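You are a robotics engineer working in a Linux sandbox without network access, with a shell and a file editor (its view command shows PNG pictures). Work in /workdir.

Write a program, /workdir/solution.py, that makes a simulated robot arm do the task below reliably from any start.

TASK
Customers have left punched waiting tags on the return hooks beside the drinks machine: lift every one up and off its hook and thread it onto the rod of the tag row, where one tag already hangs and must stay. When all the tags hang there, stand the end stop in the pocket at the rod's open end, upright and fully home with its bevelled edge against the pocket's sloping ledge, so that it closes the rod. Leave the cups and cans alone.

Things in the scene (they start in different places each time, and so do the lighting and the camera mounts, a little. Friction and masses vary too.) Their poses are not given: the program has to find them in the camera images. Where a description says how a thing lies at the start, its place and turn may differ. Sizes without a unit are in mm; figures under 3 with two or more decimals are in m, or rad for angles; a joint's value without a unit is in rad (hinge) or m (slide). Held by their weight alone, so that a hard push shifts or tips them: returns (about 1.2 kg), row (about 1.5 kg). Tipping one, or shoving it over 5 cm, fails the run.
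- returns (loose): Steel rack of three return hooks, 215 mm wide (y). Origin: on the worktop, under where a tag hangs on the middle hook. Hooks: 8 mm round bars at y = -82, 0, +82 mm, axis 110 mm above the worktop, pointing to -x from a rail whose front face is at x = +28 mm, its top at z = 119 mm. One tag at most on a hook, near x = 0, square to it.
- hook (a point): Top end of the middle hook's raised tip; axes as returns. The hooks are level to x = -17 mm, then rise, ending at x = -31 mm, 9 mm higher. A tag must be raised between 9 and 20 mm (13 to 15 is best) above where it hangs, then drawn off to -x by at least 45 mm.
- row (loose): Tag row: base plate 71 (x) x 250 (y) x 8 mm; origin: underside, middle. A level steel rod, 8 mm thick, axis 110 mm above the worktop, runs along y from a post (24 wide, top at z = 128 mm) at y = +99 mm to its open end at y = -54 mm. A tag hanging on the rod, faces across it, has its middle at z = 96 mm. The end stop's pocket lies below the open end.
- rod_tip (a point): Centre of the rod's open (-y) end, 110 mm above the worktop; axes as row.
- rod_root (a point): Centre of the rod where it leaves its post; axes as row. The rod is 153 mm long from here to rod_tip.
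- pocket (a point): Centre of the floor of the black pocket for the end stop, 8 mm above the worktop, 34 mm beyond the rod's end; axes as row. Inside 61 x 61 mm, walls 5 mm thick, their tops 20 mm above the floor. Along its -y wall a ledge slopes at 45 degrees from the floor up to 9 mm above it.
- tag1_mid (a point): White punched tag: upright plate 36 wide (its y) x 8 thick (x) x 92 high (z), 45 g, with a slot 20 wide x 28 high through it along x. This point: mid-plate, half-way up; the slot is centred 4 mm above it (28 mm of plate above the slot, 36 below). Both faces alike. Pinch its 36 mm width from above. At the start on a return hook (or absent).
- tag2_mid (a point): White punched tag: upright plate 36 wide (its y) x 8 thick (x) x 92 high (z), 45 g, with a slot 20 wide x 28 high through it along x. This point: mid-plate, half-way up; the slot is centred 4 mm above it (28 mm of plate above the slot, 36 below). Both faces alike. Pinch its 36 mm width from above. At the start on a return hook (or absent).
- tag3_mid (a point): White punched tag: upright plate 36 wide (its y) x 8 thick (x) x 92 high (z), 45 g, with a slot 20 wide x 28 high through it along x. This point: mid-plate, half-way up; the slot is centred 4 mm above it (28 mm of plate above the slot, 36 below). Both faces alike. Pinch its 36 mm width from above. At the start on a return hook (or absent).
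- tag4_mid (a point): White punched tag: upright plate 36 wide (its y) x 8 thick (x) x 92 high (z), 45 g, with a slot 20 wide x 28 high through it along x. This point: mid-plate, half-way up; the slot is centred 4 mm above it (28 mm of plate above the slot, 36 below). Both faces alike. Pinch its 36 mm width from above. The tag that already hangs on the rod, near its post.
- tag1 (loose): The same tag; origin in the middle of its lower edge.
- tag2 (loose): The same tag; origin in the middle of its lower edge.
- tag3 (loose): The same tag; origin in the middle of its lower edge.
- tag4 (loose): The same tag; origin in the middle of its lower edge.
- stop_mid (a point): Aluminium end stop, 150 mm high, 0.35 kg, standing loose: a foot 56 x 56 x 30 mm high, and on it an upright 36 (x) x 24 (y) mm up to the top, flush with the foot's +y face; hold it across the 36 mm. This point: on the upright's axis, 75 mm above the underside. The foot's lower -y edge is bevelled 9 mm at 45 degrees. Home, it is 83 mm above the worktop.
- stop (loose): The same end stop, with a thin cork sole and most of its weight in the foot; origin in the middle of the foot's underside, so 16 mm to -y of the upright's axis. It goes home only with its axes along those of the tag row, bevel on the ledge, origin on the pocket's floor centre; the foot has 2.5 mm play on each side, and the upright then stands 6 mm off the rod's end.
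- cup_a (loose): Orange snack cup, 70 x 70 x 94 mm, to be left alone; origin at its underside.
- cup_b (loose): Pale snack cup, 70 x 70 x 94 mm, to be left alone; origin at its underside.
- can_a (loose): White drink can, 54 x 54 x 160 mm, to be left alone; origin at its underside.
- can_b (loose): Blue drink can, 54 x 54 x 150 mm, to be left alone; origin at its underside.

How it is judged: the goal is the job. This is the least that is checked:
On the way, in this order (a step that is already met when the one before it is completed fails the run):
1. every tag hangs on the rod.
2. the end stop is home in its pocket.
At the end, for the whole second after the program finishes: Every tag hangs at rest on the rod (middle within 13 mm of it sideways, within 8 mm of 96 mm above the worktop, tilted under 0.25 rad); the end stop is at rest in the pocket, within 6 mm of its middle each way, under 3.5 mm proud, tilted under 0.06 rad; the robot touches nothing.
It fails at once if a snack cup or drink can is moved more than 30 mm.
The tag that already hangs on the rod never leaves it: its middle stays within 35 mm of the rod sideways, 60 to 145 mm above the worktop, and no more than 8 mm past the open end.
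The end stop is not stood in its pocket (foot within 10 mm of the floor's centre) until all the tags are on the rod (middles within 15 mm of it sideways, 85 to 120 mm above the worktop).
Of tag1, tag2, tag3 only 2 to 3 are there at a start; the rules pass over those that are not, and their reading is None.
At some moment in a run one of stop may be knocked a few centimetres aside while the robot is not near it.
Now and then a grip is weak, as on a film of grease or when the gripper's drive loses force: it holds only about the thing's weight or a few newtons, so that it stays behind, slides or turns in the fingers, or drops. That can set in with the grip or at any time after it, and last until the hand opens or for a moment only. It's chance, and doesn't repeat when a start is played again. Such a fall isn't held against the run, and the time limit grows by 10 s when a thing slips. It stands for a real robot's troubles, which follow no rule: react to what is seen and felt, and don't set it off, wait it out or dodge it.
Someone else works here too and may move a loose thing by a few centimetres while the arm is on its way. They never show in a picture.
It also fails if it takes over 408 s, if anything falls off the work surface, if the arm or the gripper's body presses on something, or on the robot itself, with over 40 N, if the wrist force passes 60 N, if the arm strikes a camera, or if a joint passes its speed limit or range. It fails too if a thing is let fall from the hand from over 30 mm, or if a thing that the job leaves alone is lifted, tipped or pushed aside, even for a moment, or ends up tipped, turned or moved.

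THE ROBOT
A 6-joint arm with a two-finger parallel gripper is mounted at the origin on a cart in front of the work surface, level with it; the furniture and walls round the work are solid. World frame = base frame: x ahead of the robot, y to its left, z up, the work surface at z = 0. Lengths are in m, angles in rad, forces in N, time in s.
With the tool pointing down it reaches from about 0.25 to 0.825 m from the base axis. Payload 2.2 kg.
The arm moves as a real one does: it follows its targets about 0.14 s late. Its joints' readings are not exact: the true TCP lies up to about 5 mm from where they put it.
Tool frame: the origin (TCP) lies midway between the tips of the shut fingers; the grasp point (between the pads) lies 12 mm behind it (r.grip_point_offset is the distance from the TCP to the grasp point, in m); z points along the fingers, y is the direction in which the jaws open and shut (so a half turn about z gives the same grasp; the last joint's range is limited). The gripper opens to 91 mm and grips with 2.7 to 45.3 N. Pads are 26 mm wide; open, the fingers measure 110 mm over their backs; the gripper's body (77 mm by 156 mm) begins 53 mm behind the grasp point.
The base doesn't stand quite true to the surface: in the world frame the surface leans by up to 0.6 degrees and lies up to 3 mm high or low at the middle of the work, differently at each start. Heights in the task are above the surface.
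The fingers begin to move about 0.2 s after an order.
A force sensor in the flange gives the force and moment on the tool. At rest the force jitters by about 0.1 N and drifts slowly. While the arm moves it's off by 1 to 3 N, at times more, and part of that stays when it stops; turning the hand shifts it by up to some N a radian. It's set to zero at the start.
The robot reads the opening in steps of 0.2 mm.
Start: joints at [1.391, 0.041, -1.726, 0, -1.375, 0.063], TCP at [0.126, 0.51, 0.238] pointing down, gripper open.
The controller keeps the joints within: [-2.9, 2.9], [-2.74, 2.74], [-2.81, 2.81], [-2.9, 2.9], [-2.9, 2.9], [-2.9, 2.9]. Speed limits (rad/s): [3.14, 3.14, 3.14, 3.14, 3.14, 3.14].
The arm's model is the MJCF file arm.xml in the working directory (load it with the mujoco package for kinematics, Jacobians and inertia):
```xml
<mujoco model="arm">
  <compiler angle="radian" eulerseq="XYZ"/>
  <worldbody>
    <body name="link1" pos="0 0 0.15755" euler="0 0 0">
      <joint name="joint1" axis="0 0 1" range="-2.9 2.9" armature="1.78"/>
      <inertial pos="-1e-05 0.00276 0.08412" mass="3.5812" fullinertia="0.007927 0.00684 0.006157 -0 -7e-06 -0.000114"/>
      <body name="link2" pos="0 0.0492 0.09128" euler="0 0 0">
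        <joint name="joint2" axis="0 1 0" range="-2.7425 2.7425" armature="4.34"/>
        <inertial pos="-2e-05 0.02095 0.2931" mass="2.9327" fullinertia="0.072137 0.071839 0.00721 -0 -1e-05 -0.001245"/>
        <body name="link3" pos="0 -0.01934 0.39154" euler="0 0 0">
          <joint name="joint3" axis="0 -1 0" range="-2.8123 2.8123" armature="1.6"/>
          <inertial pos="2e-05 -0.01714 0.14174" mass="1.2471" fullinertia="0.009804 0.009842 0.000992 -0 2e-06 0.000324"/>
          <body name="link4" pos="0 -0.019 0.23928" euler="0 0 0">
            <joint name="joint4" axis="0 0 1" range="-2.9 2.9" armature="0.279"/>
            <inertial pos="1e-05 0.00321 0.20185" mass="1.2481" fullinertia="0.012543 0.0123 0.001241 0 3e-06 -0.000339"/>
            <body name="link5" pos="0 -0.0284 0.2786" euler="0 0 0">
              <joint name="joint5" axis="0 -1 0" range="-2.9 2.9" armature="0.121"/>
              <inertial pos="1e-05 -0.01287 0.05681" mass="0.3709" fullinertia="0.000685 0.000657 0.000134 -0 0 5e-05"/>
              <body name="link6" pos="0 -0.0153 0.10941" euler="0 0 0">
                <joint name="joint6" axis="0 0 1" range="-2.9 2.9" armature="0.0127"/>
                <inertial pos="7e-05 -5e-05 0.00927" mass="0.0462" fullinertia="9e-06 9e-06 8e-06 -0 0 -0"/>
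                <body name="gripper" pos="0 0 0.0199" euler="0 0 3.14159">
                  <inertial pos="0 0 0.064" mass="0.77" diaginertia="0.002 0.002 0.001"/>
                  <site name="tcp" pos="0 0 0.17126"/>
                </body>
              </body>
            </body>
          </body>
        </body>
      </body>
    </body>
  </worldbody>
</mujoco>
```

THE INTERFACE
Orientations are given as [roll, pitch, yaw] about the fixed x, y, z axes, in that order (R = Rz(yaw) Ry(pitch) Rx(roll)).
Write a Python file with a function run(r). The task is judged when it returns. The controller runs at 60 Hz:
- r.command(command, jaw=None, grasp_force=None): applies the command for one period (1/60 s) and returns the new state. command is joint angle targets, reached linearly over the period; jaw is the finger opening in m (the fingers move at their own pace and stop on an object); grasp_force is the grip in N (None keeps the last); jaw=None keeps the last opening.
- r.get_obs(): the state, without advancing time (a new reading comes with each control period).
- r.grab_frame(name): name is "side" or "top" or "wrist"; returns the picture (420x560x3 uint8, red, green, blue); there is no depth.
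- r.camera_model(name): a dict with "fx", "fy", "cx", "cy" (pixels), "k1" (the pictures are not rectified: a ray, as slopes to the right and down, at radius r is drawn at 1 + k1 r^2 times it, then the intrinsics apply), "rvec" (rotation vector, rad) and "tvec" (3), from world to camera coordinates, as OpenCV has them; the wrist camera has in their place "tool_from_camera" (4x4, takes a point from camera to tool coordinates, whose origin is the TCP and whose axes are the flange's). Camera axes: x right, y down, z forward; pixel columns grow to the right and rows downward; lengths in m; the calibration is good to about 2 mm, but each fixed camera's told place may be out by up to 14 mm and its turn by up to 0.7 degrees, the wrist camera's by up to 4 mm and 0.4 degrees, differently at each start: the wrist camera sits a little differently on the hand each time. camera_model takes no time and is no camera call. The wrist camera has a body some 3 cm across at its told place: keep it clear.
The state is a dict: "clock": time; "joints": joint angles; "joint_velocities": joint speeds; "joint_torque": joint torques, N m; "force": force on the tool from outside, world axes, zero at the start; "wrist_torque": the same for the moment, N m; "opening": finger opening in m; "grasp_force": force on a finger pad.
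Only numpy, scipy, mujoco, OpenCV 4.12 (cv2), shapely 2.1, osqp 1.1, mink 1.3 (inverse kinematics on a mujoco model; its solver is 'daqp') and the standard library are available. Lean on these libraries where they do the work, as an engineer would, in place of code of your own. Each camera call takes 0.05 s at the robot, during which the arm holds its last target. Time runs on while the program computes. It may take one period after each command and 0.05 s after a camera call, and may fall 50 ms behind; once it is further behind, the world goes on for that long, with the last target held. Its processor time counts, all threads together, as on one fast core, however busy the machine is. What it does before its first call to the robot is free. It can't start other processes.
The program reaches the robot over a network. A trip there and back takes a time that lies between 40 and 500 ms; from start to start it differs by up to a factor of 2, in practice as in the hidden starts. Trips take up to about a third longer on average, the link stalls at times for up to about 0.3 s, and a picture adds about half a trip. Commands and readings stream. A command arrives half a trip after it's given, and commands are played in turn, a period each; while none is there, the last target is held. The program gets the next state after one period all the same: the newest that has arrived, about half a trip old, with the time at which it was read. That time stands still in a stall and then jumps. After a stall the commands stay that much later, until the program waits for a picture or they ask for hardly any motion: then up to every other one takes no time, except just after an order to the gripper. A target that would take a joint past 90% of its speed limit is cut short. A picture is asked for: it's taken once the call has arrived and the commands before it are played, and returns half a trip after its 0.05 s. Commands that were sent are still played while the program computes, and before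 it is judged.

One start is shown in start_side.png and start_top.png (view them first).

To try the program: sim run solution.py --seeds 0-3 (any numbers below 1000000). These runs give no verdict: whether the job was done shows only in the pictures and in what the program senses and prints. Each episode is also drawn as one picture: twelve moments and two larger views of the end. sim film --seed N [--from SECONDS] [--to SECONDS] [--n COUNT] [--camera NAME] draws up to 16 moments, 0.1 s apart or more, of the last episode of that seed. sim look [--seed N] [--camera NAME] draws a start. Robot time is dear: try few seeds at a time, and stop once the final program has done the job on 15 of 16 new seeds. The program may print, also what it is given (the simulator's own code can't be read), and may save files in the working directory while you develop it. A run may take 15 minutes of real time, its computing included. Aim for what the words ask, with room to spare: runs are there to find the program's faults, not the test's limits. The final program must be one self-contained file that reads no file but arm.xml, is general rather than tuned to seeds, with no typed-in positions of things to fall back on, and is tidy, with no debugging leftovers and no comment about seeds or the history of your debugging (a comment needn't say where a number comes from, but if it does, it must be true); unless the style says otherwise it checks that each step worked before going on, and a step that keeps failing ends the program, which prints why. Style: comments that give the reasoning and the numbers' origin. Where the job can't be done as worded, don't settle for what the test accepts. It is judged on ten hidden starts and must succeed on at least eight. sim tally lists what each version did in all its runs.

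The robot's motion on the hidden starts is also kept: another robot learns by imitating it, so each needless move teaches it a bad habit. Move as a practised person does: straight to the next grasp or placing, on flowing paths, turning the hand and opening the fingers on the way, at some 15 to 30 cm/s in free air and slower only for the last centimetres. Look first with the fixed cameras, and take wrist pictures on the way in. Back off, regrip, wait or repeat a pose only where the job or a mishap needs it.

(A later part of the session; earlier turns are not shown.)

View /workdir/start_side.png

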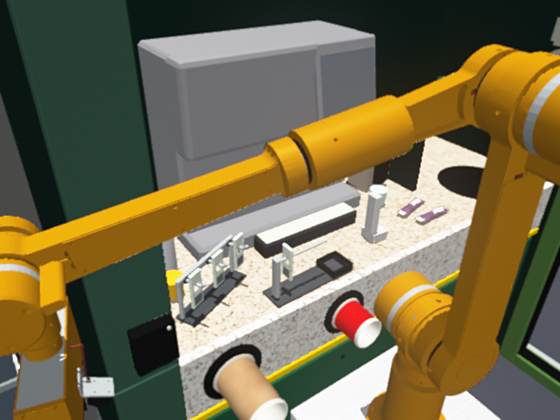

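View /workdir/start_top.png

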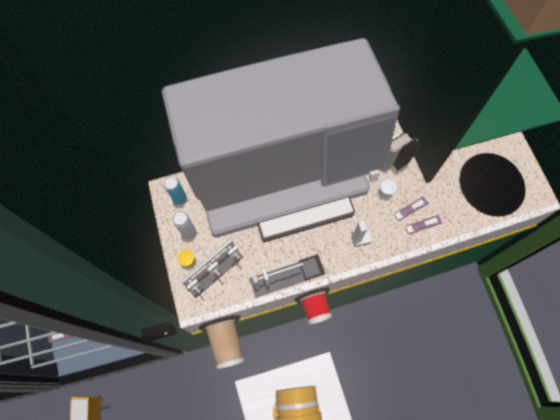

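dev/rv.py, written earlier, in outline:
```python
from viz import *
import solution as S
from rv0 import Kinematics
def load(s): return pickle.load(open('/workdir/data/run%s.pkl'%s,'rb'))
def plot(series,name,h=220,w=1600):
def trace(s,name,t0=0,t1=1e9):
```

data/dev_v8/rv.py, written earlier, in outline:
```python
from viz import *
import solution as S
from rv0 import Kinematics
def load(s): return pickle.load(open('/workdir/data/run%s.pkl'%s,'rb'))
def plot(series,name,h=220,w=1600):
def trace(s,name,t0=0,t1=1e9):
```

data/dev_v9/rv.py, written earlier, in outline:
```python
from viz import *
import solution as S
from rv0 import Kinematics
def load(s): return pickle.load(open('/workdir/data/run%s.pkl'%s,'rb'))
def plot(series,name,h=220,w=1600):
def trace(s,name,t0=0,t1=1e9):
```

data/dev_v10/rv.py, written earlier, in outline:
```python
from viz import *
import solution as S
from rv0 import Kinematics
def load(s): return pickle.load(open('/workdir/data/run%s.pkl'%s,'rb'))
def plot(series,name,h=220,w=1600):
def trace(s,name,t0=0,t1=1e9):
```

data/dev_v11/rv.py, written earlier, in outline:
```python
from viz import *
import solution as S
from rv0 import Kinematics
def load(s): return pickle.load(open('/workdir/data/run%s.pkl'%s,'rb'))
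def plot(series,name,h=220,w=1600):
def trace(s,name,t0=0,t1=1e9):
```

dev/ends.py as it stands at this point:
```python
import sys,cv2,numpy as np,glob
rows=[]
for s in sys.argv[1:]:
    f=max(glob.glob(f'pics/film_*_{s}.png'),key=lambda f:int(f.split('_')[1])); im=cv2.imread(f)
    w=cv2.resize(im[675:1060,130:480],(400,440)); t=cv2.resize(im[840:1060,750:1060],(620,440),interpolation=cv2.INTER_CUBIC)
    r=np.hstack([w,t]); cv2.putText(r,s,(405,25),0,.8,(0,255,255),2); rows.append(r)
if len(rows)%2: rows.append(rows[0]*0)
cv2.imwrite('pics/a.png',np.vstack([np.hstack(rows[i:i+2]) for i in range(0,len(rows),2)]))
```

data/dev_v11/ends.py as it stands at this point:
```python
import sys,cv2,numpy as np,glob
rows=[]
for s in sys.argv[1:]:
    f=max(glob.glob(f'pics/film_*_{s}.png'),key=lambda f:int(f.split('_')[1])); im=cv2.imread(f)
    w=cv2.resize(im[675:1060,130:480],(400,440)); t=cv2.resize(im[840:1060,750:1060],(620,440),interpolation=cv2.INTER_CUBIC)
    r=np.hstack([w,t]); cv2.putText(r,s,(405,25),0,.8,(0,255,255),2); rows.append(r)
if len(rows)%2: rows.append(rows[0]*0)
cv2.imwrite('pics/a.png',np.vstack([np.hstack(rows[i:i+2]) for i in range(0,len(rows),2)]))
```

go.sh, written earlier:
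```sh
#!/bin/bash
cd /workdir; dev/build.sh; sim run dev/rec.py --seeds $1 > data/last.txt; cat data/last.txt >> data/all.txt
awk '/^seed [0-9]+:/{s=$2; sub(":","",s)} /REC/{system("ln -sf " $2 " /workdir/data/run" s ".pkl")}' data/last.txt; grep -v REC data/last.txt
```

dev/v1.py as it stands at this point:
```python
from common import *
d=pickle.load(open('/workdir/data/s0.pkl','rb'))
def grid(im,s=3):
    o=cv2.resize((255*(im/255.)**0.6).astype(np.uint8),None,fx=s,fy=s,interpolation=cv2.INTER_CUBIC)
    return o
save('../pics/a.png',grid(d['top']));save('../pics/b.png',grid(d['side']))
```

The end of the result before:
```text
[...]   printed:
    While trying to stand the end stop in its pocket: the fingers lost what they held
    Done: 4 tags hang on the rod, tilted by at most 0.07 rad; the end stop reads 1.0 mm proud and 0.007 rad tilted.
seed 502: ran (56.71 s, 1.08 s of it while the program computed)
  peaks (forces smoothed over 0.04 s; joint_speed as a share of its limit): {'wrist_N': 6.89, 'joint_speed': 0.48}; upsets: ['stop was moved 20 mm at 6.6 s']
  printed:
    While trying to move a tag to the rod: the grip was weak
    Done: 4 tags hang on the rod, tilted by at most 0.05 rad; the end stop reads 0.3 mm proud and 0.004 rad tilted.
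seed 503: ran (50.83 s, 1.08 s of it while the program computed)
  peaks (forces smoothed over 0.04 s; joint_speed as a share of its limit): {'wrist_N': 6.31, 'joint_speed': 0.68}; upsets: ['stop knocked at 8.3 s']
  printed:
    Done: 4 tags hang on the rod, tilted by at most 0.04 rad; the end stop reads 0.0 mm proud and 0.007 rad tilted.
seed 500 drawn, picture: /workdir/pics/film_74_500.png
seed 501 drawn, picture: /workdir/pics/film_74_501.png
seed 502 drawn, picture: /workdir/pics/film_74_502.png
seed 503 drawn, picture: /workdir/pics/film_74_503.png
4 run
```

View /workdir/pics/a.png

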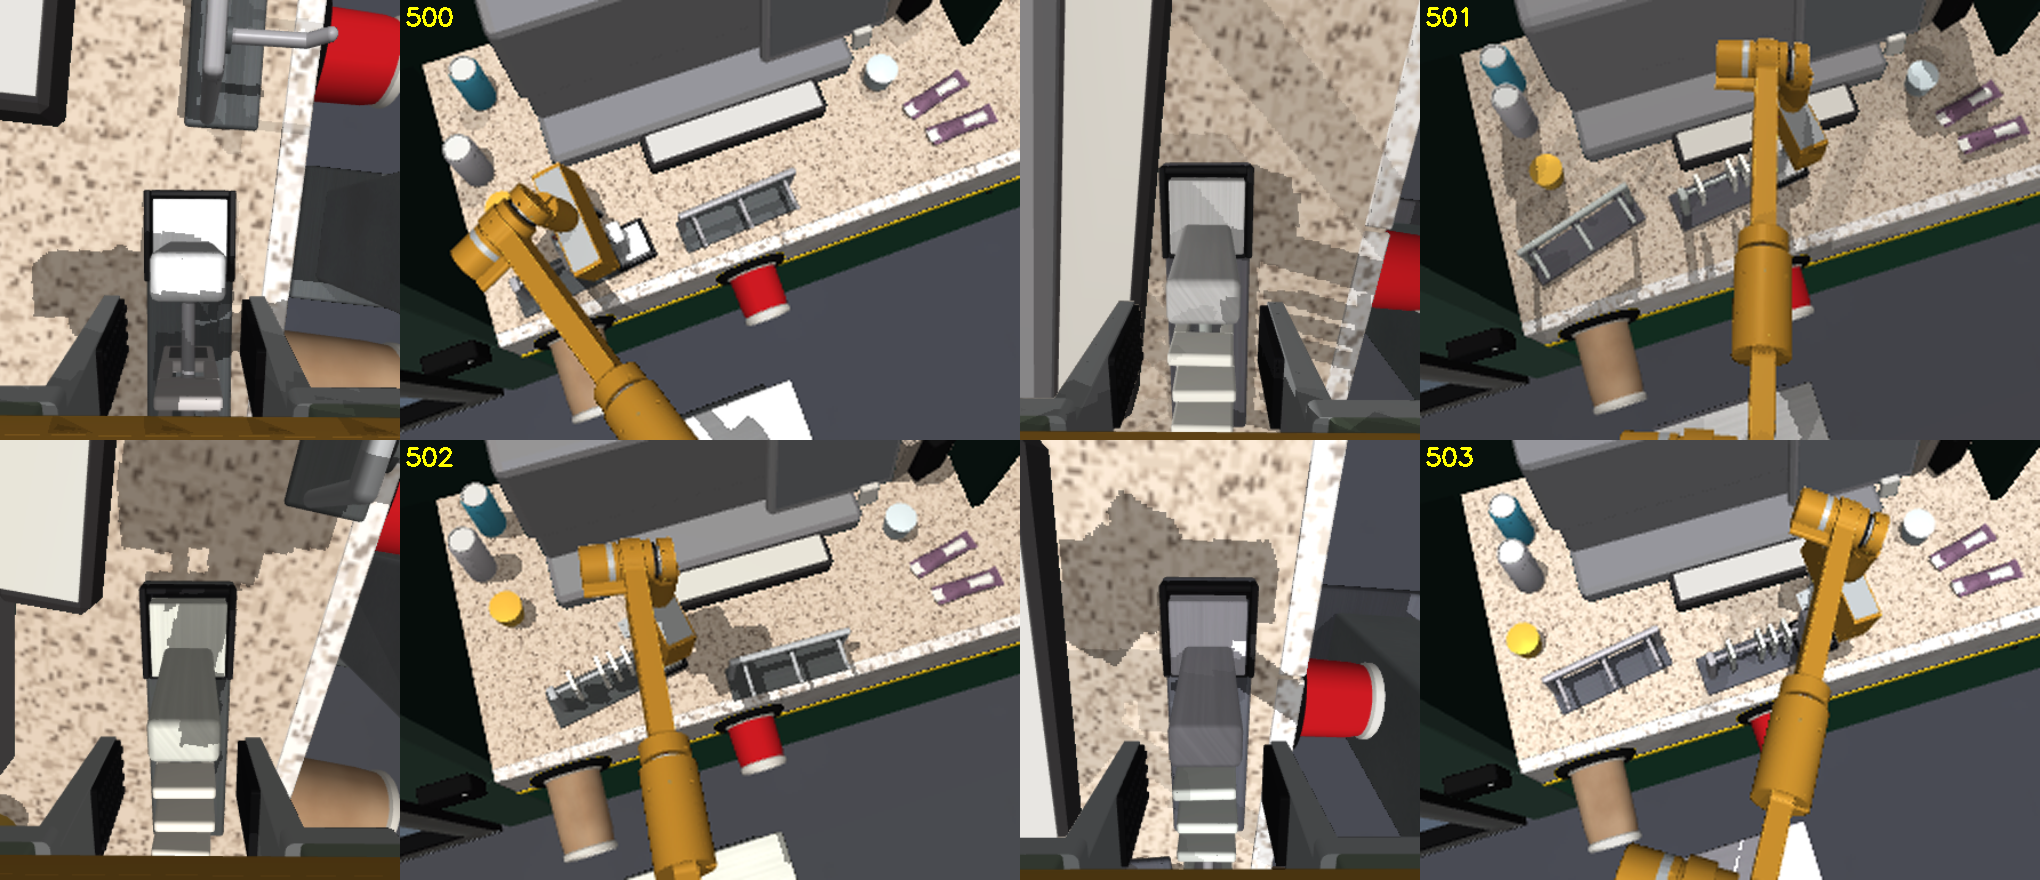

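```bash
cd /workdir && sim film --seed 500 --from 30 --to 46.5 --n 16 --camera wrist; sim film --seed 501 --from 37.5 --to 47 --n 12 --camera wrist
```

```text
picture: /workdir/pics/part_10_500.png
picture: /workdir/pics/part_11_501.png
```

View /workdir/pics/part_10_500.png

View /workdir/pics/part_11_501.png

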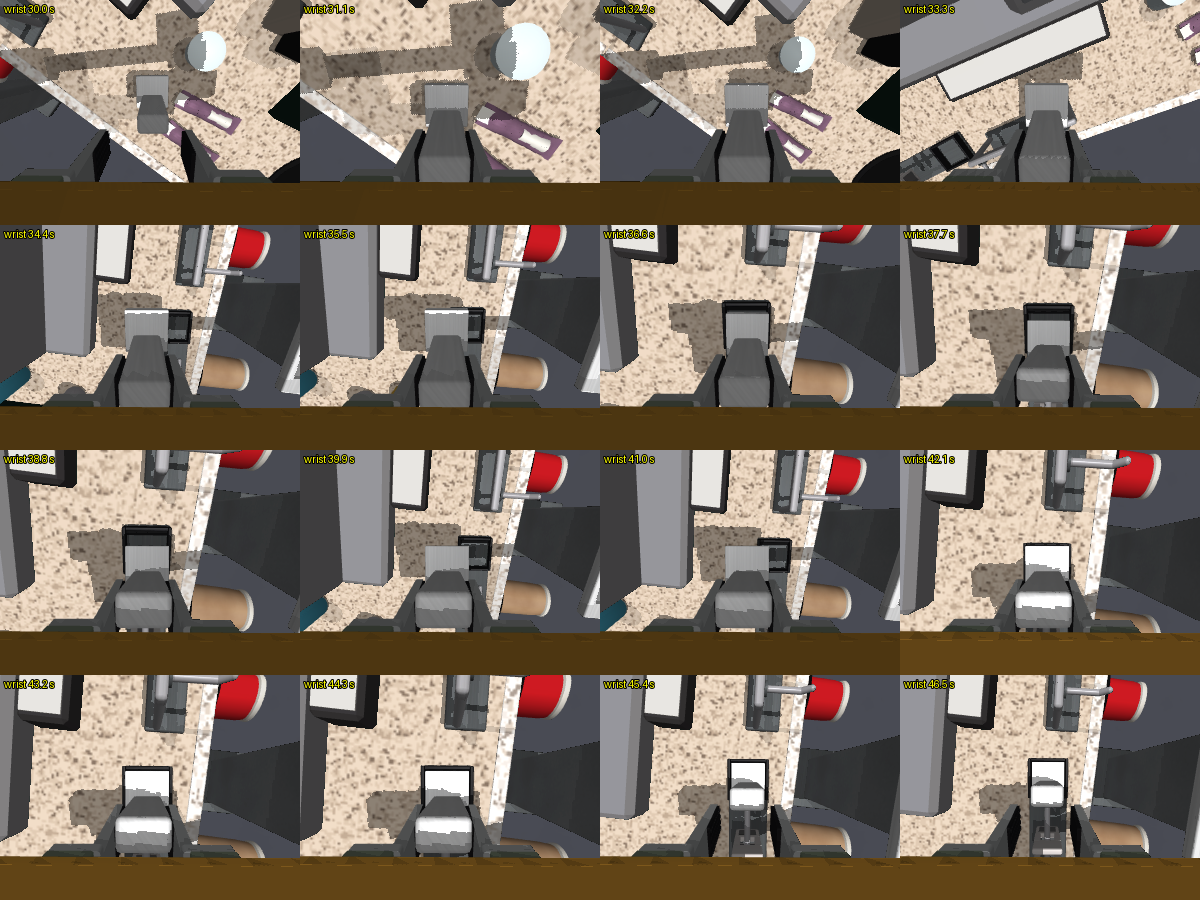

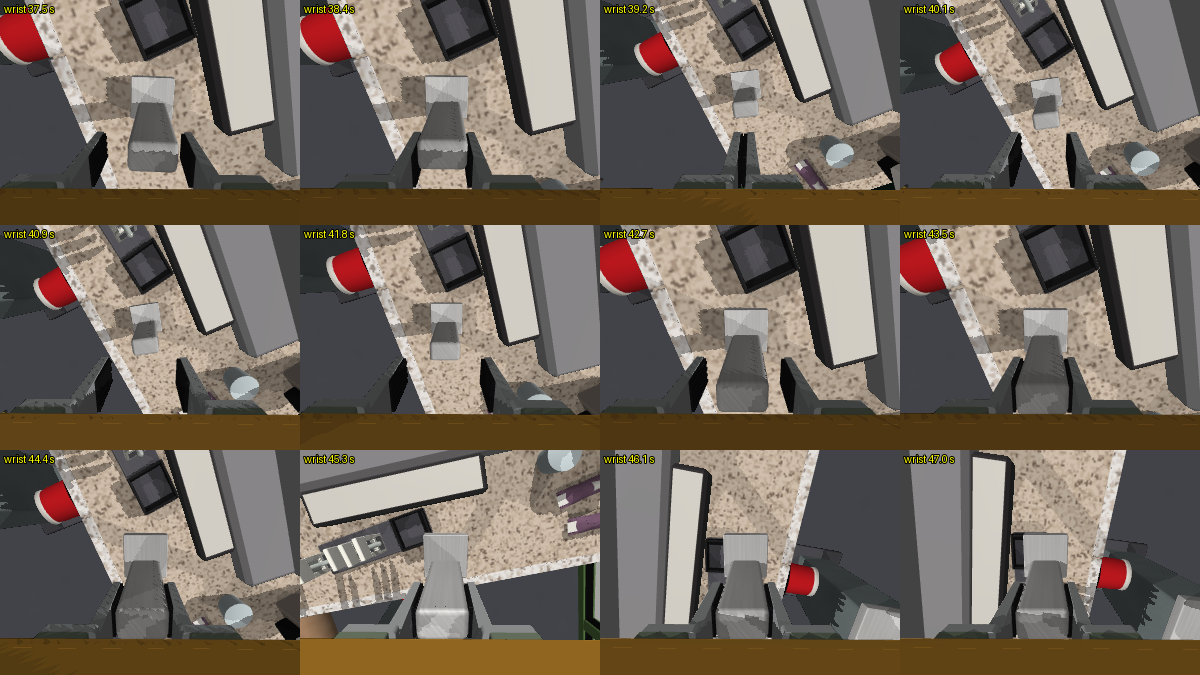

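```bash
cd /workdir && sim film --seed 500 --from 36.3 --to 37.8 --n 16 --camera wrist && python - <<'E'
import cv2,numpy as np,glob,os
f=max(glob.glob('pics/part_*_500.png'),key=os.path.getmtime); im=cv2.imread(f)
t=[cv2.resize(im[225*(k//4)+60:225*(k//4)+190,300*(k%4)+105:300*(k%4)+190],(255,390),interpolation=cv2.INTER_CUBIC) for k in range(16)]
for k,o in enumerate(t): cv2.putText(o,'%.1f'%(36.3+.1*k),(3,15),0,.5,(0,255,255))
cv2.imwrite('pics/a.png',np.vstack([np.hstack(t[:8]),np.hstack(t[8:])]))
E
```

View /workdir/pics/a.png

```text
picture: /workdir/pics/part_12_500.png
```

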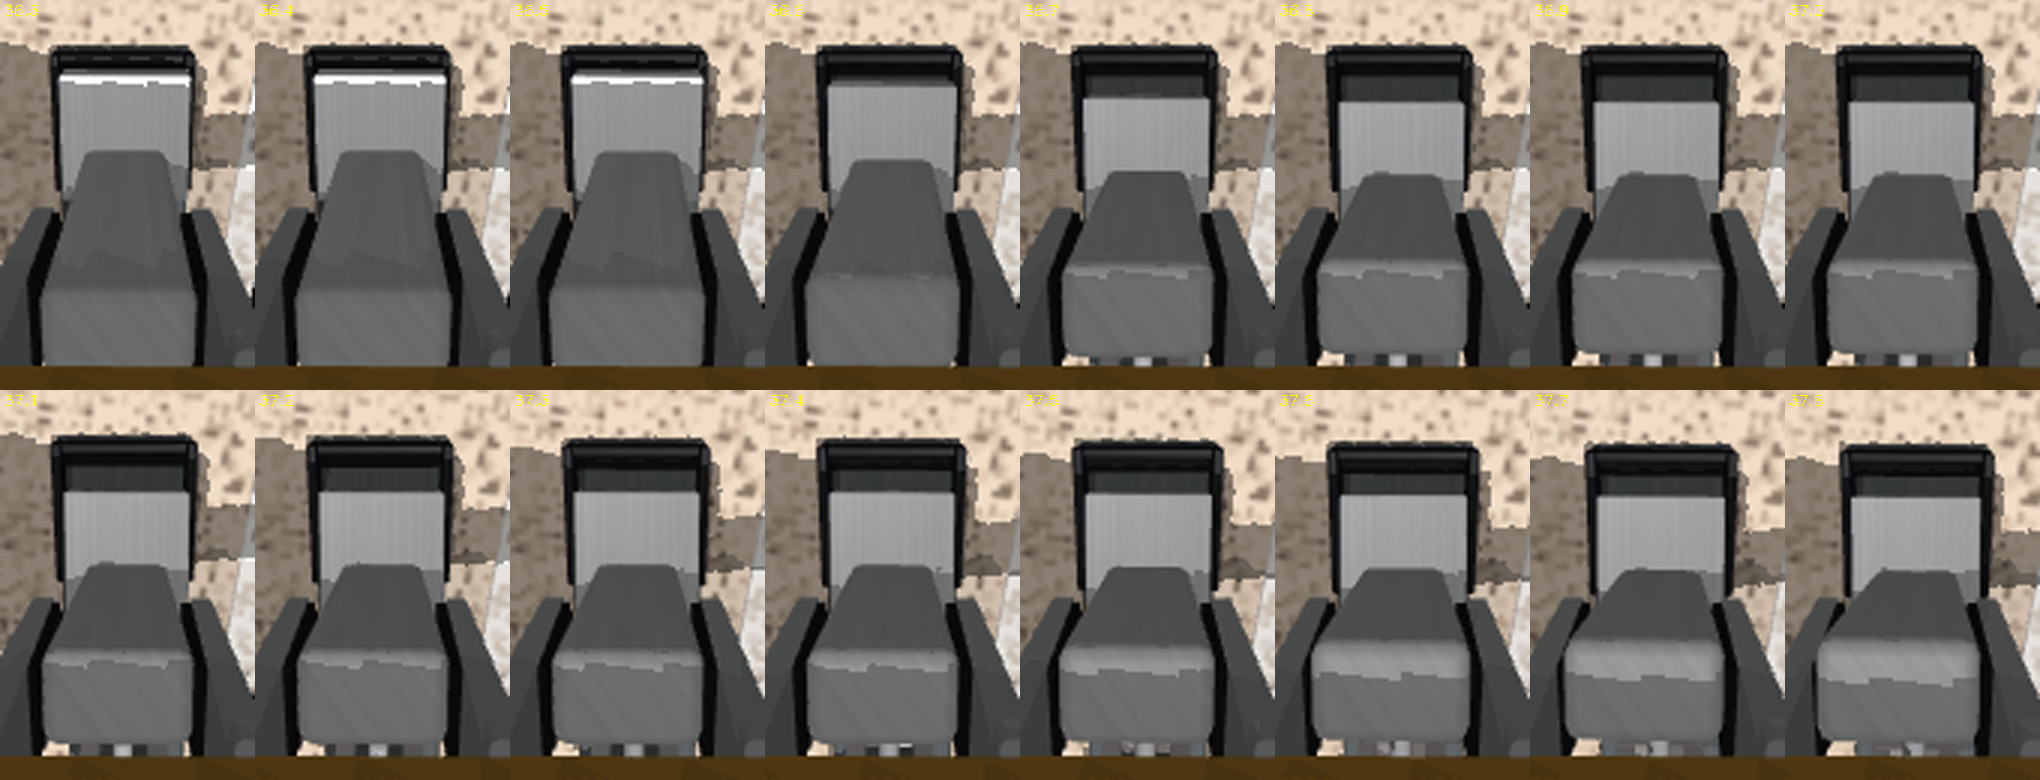

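```bash
cd /workdir/dev && python - <<'E'
from rv import *
for s in (403,200):
    log,pics,_=load(s); g=np.array([l[2]['grasp_force'] for l in log]); k=np.flatnonzero((g[:-1]>20)&(g[1:]<20))[0]
    print(s,[ (round(l[2]['clock'],2),round(l[2]['grasp_force'],1),round(l[2]['opening'],4)) for l in log[k-3:k+14]], [round(p[3]['clock'],2) for p in pics[-3:]])
    print(g[k+1:k+100].min(), [(round(l[2]['clock'],2),l[1]) for l in log[k-40:k] ][::8])
E
sed -n '/^class Rec/,$p' rec.py | head -30
```

```text
403 [(38.82, 24.9, 0.036), (38.83, 24.9, 0.036), (38.85, 24.9, 0.036), (38.87, 24.9, 0.036), (39.33, 12.0, 0.036), (39.34, 12.0, 0.036), (39.36, 12.0, 0.036), (39.38, 12.0, 0.036), (39.43, 12.0, 0.036), (39.45, 12.0, 0.036), (39.47, 12.0, 0.036), (39.48, 12.0, 0.036), (39.48, 12.0, 0.036), (39.48, 12.0, 0.036), (39.48, 12.0, 0.036), (39.5, 12.0, 0.036), (39.52, 12.0, 0.036)] [39.31, 41.01, 42.97]
11.950852274894714 [(38.21, None), (38.33, None), (38.42, None), (38.58, 0.0), (38.73, None)]
200 [(32.17, 24.9, 0.036), (32.17, 24.9, 0.036), (32.18, 24.9, 0.036), (32.2, 24.9, 0.036), (32.68, 12.0, 0.036), (32.69, 12.0, 0.036), (32.71, 12.0, 0.036), (32.73, 12.0, 0.036), (32.77, 12.0, 0.036), (32.79, 12.0, 0.036), (32.8, 12.0, 0.036), (32.8, 12.0, 0.036), (32.8, 12.0, 0.036), (32.82, 12.0, 0.036), (32.83, 12.0, 0.036), (32.85, 12.0, 0.036), (32.91, 12.0, 0.036)] [32.68, 34.14, 35.83]
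0.0 [(31.52, None), (31.68, None), (31.8, None), (31.93, 0.0), (32.08, None)]
```

```bash
cd /workdir && dev/go.sh 500 | grep -v "hung\|hook" | awk '/^seed/||/peaks/{print;p=0} / stop \[/{p=1} p'; md5sum solution.py
```

```text
seed 500: ran (41.86 s, 1.46 s of it while the program computed)
  peaks (forces smoothed over 0.04 s; joint_speed as a share of its limit): {'wrist_N': 5.61, 'joint_speed': 0.52}; upsets: ['stop was moved 22 mm at 28.6 s']
    29.3 stop [ 483.8 -484.4    3.2    0.    -0.  2264.6] [ 498.  -495.2    3.4  -20.2    5.5 2274.5] 0.86 20.3
    29.3 grasp [ 484.5 -504.4  108.3  -14.8   -8.5  703.8] 0.066
    34.9   held [ 0.3  1.   1.8 -8.4 -3.7  3.9] 0.9 24.9 0.036 [ 5.  -2.6 -4. ]
    34.9 row [444.5 109.   -1.9   0.2  -0.6 114.2] 0.73
    36.9   held [-0.  -0.2  0.2 -1.  -0.1  0. ] 0.93 12.0 0.036 [ 5.  -2.6 -4.7]
    36.9 row [446.2 110.6  -1.2  -0.5  -0.6 115.8] 0.76
    36.9   stop in pocket [-2.  -2.4 27.3  0.2  0.  -1.8]
    38.5   held [-0.  -0.2  0.1 -1.4 -0.1 -0.3] 0.96 12.0 0.036 [ 3.1 -2.5 -0.4]
    38.5 row [446.4 110.8  -0.8  -1.   -0.7 116.1] 0.79
    38.5   stop in pocket [-0.1 -0.4  1.  -1.1 -0.3 -0.7]
    40.4 row [446.5 109.8  -0.7  -1.   -2.9 115.8] 0.83
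    40.4 seated 0.8
    40.4   stop at rest [  0.    0.4   0.8 -10.    2.7  -0.6]
    Done: 3 tags hang on the rod, tilted by at most 0.03 rad; the end stop reads 0.8 mm proud and 0.010 rad tilted.
seed 500 drawn, picture: /workdir/pics/film_75_500.png
e70bfd6db75264faef0d197952afe53e  solution.py
```

```bash
cd /workdir && sim run solution.py --seeds 504-507 2>&1 | tee -a data/final3.txt; python dev/ends.py 504 505 506 507
```

View /workdir/pics/a.png

```text
seed 504: ran (42.35 s, 1.05 s of it while the program computed)
  peaks (forces smoothed over 0.04 s; joint_speed as a share of its limit): {'wrist_N': 4.99, 'joint_speed': 0.45}
  printed:
    Done: 3 tags hang on the rod, tilted by at most 0.03 rad; the end stop reads -1.1 mm proud and 0.002 rad tilted.
seed 505: ran (38.49 s, 1.18 s of it while the program computed)
  peaks (forces smoothed over 0.04 s; joint_speed as a share of its limit): {'wrist_N': 5.45, 'joint_speed': 0.62}; upsets: ['stop knocked at 19.7 s']
  printed:
    Done: 3 tags hang on the rod, tilted by at most 0.03 rad; the end stop reads 1.3 mm proud and 0.002 rad tilted.
seed 506: ran (53.92 s, 2.93 s of it while the program computed)
  peaks (forces smoothed over 0.04 s; joint_speed as a share of its limit): {'wrist_N': 12.0, 'joint_speed': 0.72}; upsets: ['stop knocked at 13.9 s']
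  printed:
    While trying to move a tag to the rod: the grip was weak
    While trying to stand the end stop in its pocket: the wrist camera does not show the end stop standing
    While trying to stand the end stop in its pocket: the wrist camera does not show the end stop standing
    While trying to stand the end stop in its pocket: the wrist camera does not show the end stop standing
    While trying to stand the end stop in its pocket: the wrist camera does not show the end stop standing
    While trying to stand the end stop in its pocket: the wrist camera does not show the end stop standing
    Stopped: could not stand the end stop in its pocket in 5 tries
seed 507: ran (44.33 s, 1.19 s of it while the program computed)
  peaks (forces smoothed over 0.04 s; joint_speed as a share of its limit): {'wrist_N': 6.42, 'joint_speed': 0.53}
  printed:
    While trying to move a tag to the rod: the grip was weak
    Done: 3 tags hang on the rod, tilted by at most 0.00 rad; the end stop reads 1.9 mm proud and 0.010 rad tilted.
seed 504 drawn, picture: /workdir/pics/film_79_504.png
seed 505 drawn, picture: /workdir/pics/film_79_505.png
seed 506 drawn, picture: /workdir/pics/film_79_506.png
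seed 507 drawn, picture: /workdir/pics/film_79_507.png
4 run
```

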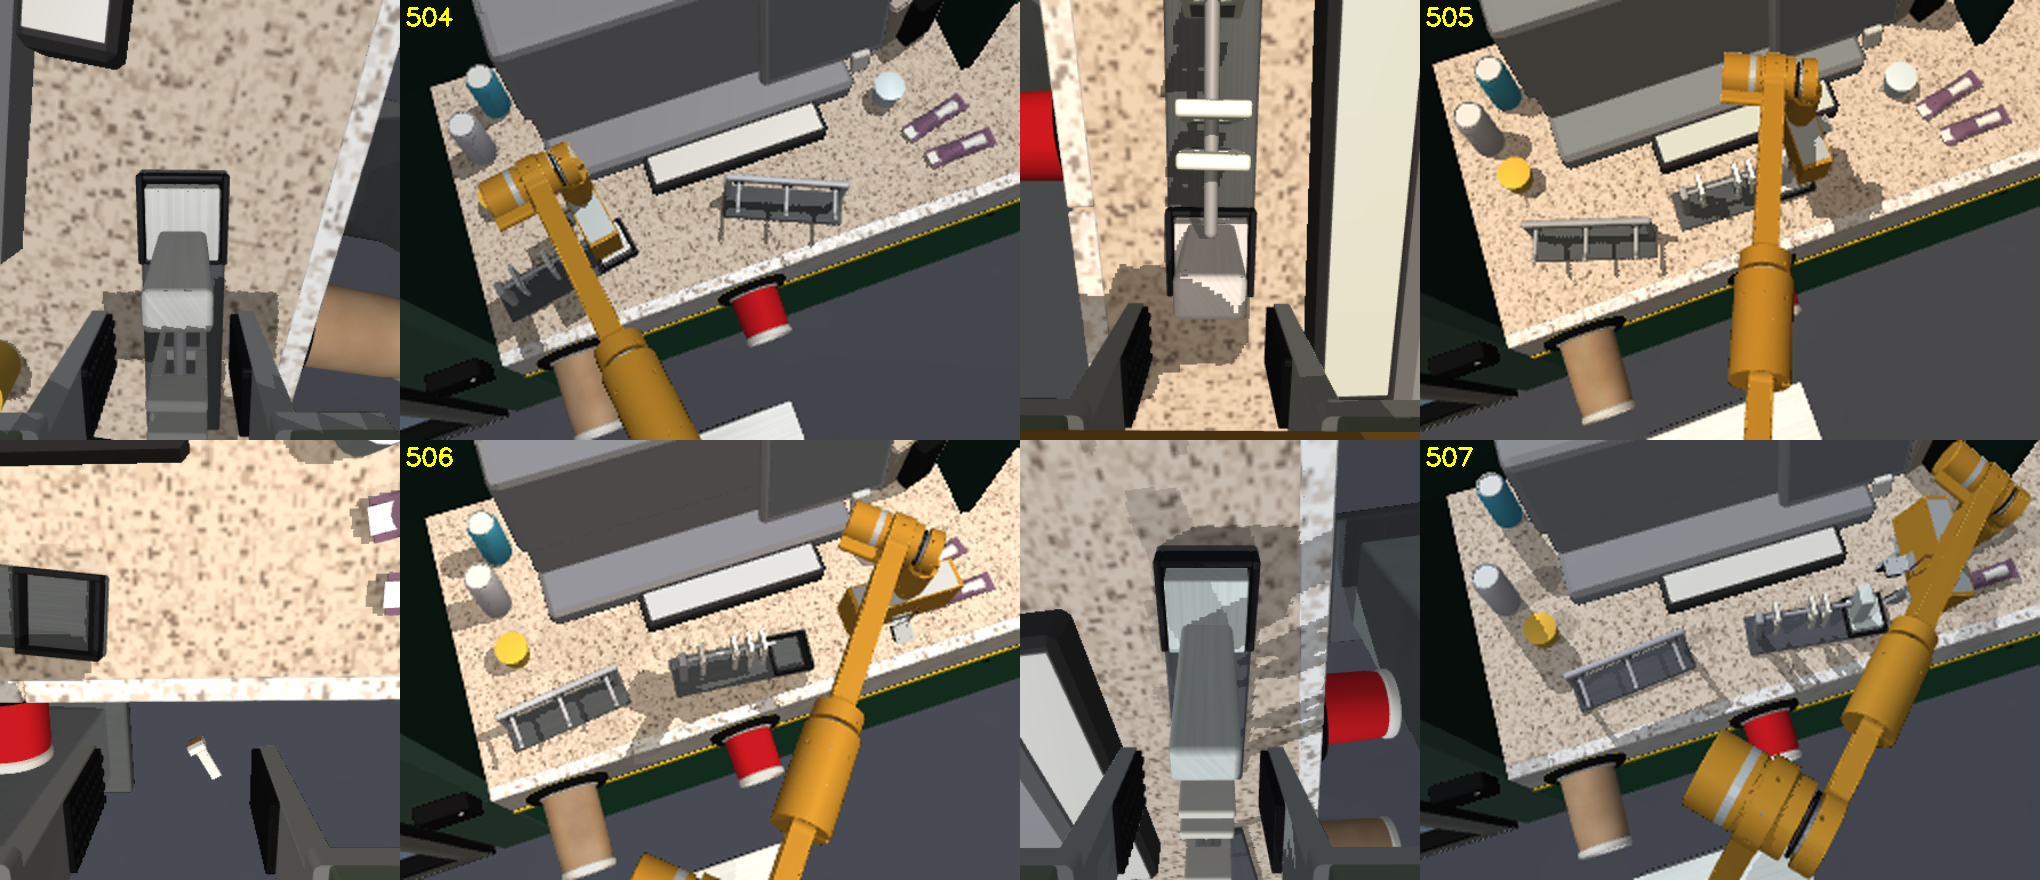

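```bash
cd /workdir && sim film --seed 506 --from 13.5 --to 15.0 --n 12 --camera top && python - <<'E'
import cv2,numpy as np,glob,os
f=max(glob.glob('pics/part_*_506.png'),key=os.path.getmtime); im=cv2.imread(f)
t=[cv2.resize(im[225*(k//4)+80:225*(k//4)+200,300*(k%4)+80:300*(k%4)+250],(510,360),interpolation=cv2.INTER_CUBIC) for k in range(12)]
for k,o in enumerate(t): cv2.putText(o,'%.2f'%(13.5+1.5/11*k),(3,15),0,.5,(0,255,255))
cv2.imwrite('pics/a.png',np.vstack([np.hstack(t[i:i+4]) for i in (0,4,8)]))
E
```

View /workdir/pics/a.png

```text
picture: /workdir/pics/part_13_506.png
```

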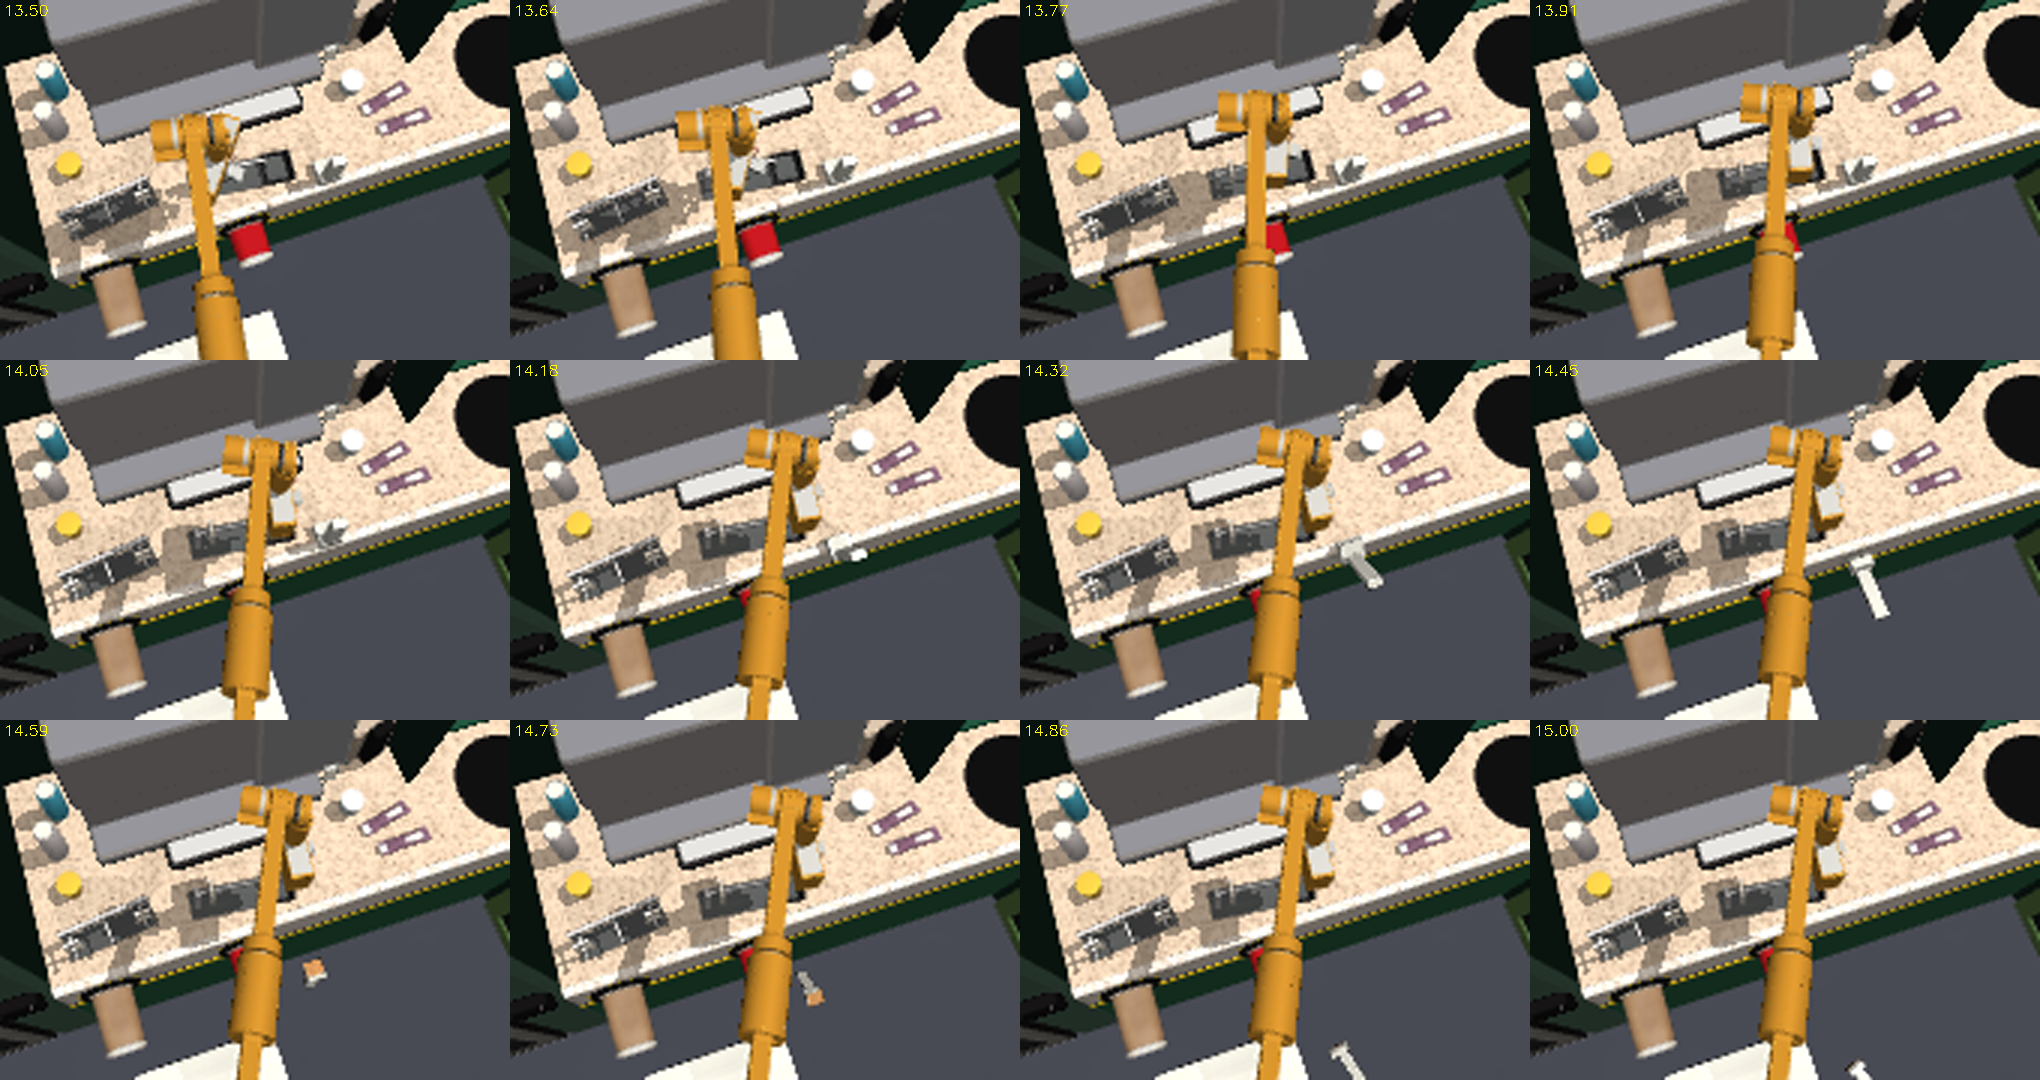

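```bash
cd /workdir && sim run solution.py --seeds 508-511 2>&1 | tee -a data/final3.txt; python dev/ends.py 508 509 510 511
```

View /workdir/pics/a.png

```text
seed 508: ran (43.54 s, 1.24 s of it while the program computed)
  peaks (forces smoothed over 0.04 s; joint_speed as a share of its limit): {'wrist_N': 5.47, 'joint_speed': 0.51}; upsets: ['stop was moved 34 mm at 28.1 s']
  printed:
    While trying to stand the end stop in its pocket: the fingers stopped 0.5 mm apart, pressing 0.0 N
    Done: 3 tags hang on the rod, tilted by at most 0.01 rad; the end stop reads -0.5 mm proud and 0.009 rad tilted.
seed 509: ran (41.03 s, 1.44 s of it while the program computed)
  peaks (forces smoothed over 0.04 s; joint_speed as a share of its limit): {'wrist_N': 3.94, 'joint_speed': 0.41}; upsets: ['stop knocked at 20.6 s']
  printed:
    Done: 3 tags hang on the rod, tilted by at most 0.10 rad; the end stop reads -0.2 mm proud and 0.004 rad tilted.
seed 510: ran (51.57 s, 1.61 s of it while the program computed)
  peaks (forces smoothed over 0.04 s; joint_speed as a share of its limit): {'wrist_N': 5.61, 'joint_speed': 0.71}; upsets: ['stop knocked at 36.8 s']
  printed:
    While trying to stand the end stop in its pocket: the fingers stopped 0.5 mm apart, pressing 0.0 N
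    Done: 4 tags hang on the rod, tilted by at most 0.05 rad; the end stop reads -0.3 mm proud and 0.008 rad tilted.
seed 511: ran (49.44 s, 1.19 s of it while the program computed)
  peaks (forces smoothed over 0.04 s; joint_speed as a share of its limit): {'wrist_N': 3.94, 'joint_speed': 0.59}
  printed:
    Done: 4 tags hang on the rod, tilted by at most 0.04 rad; the end stop reads 0.1 mm proud and 0.002 rad tilted.
seed 508 drawn, picture: /workdir/pics/film_83_508.png
seed 509 drawn, picture: /workdir/pics/film_83_509.png
seed 510 drawn, picture: /workdir/pics/film_83_510.png
seed 511 drawn, picture: /workdir/pics/film_83_511.png
4 run
```

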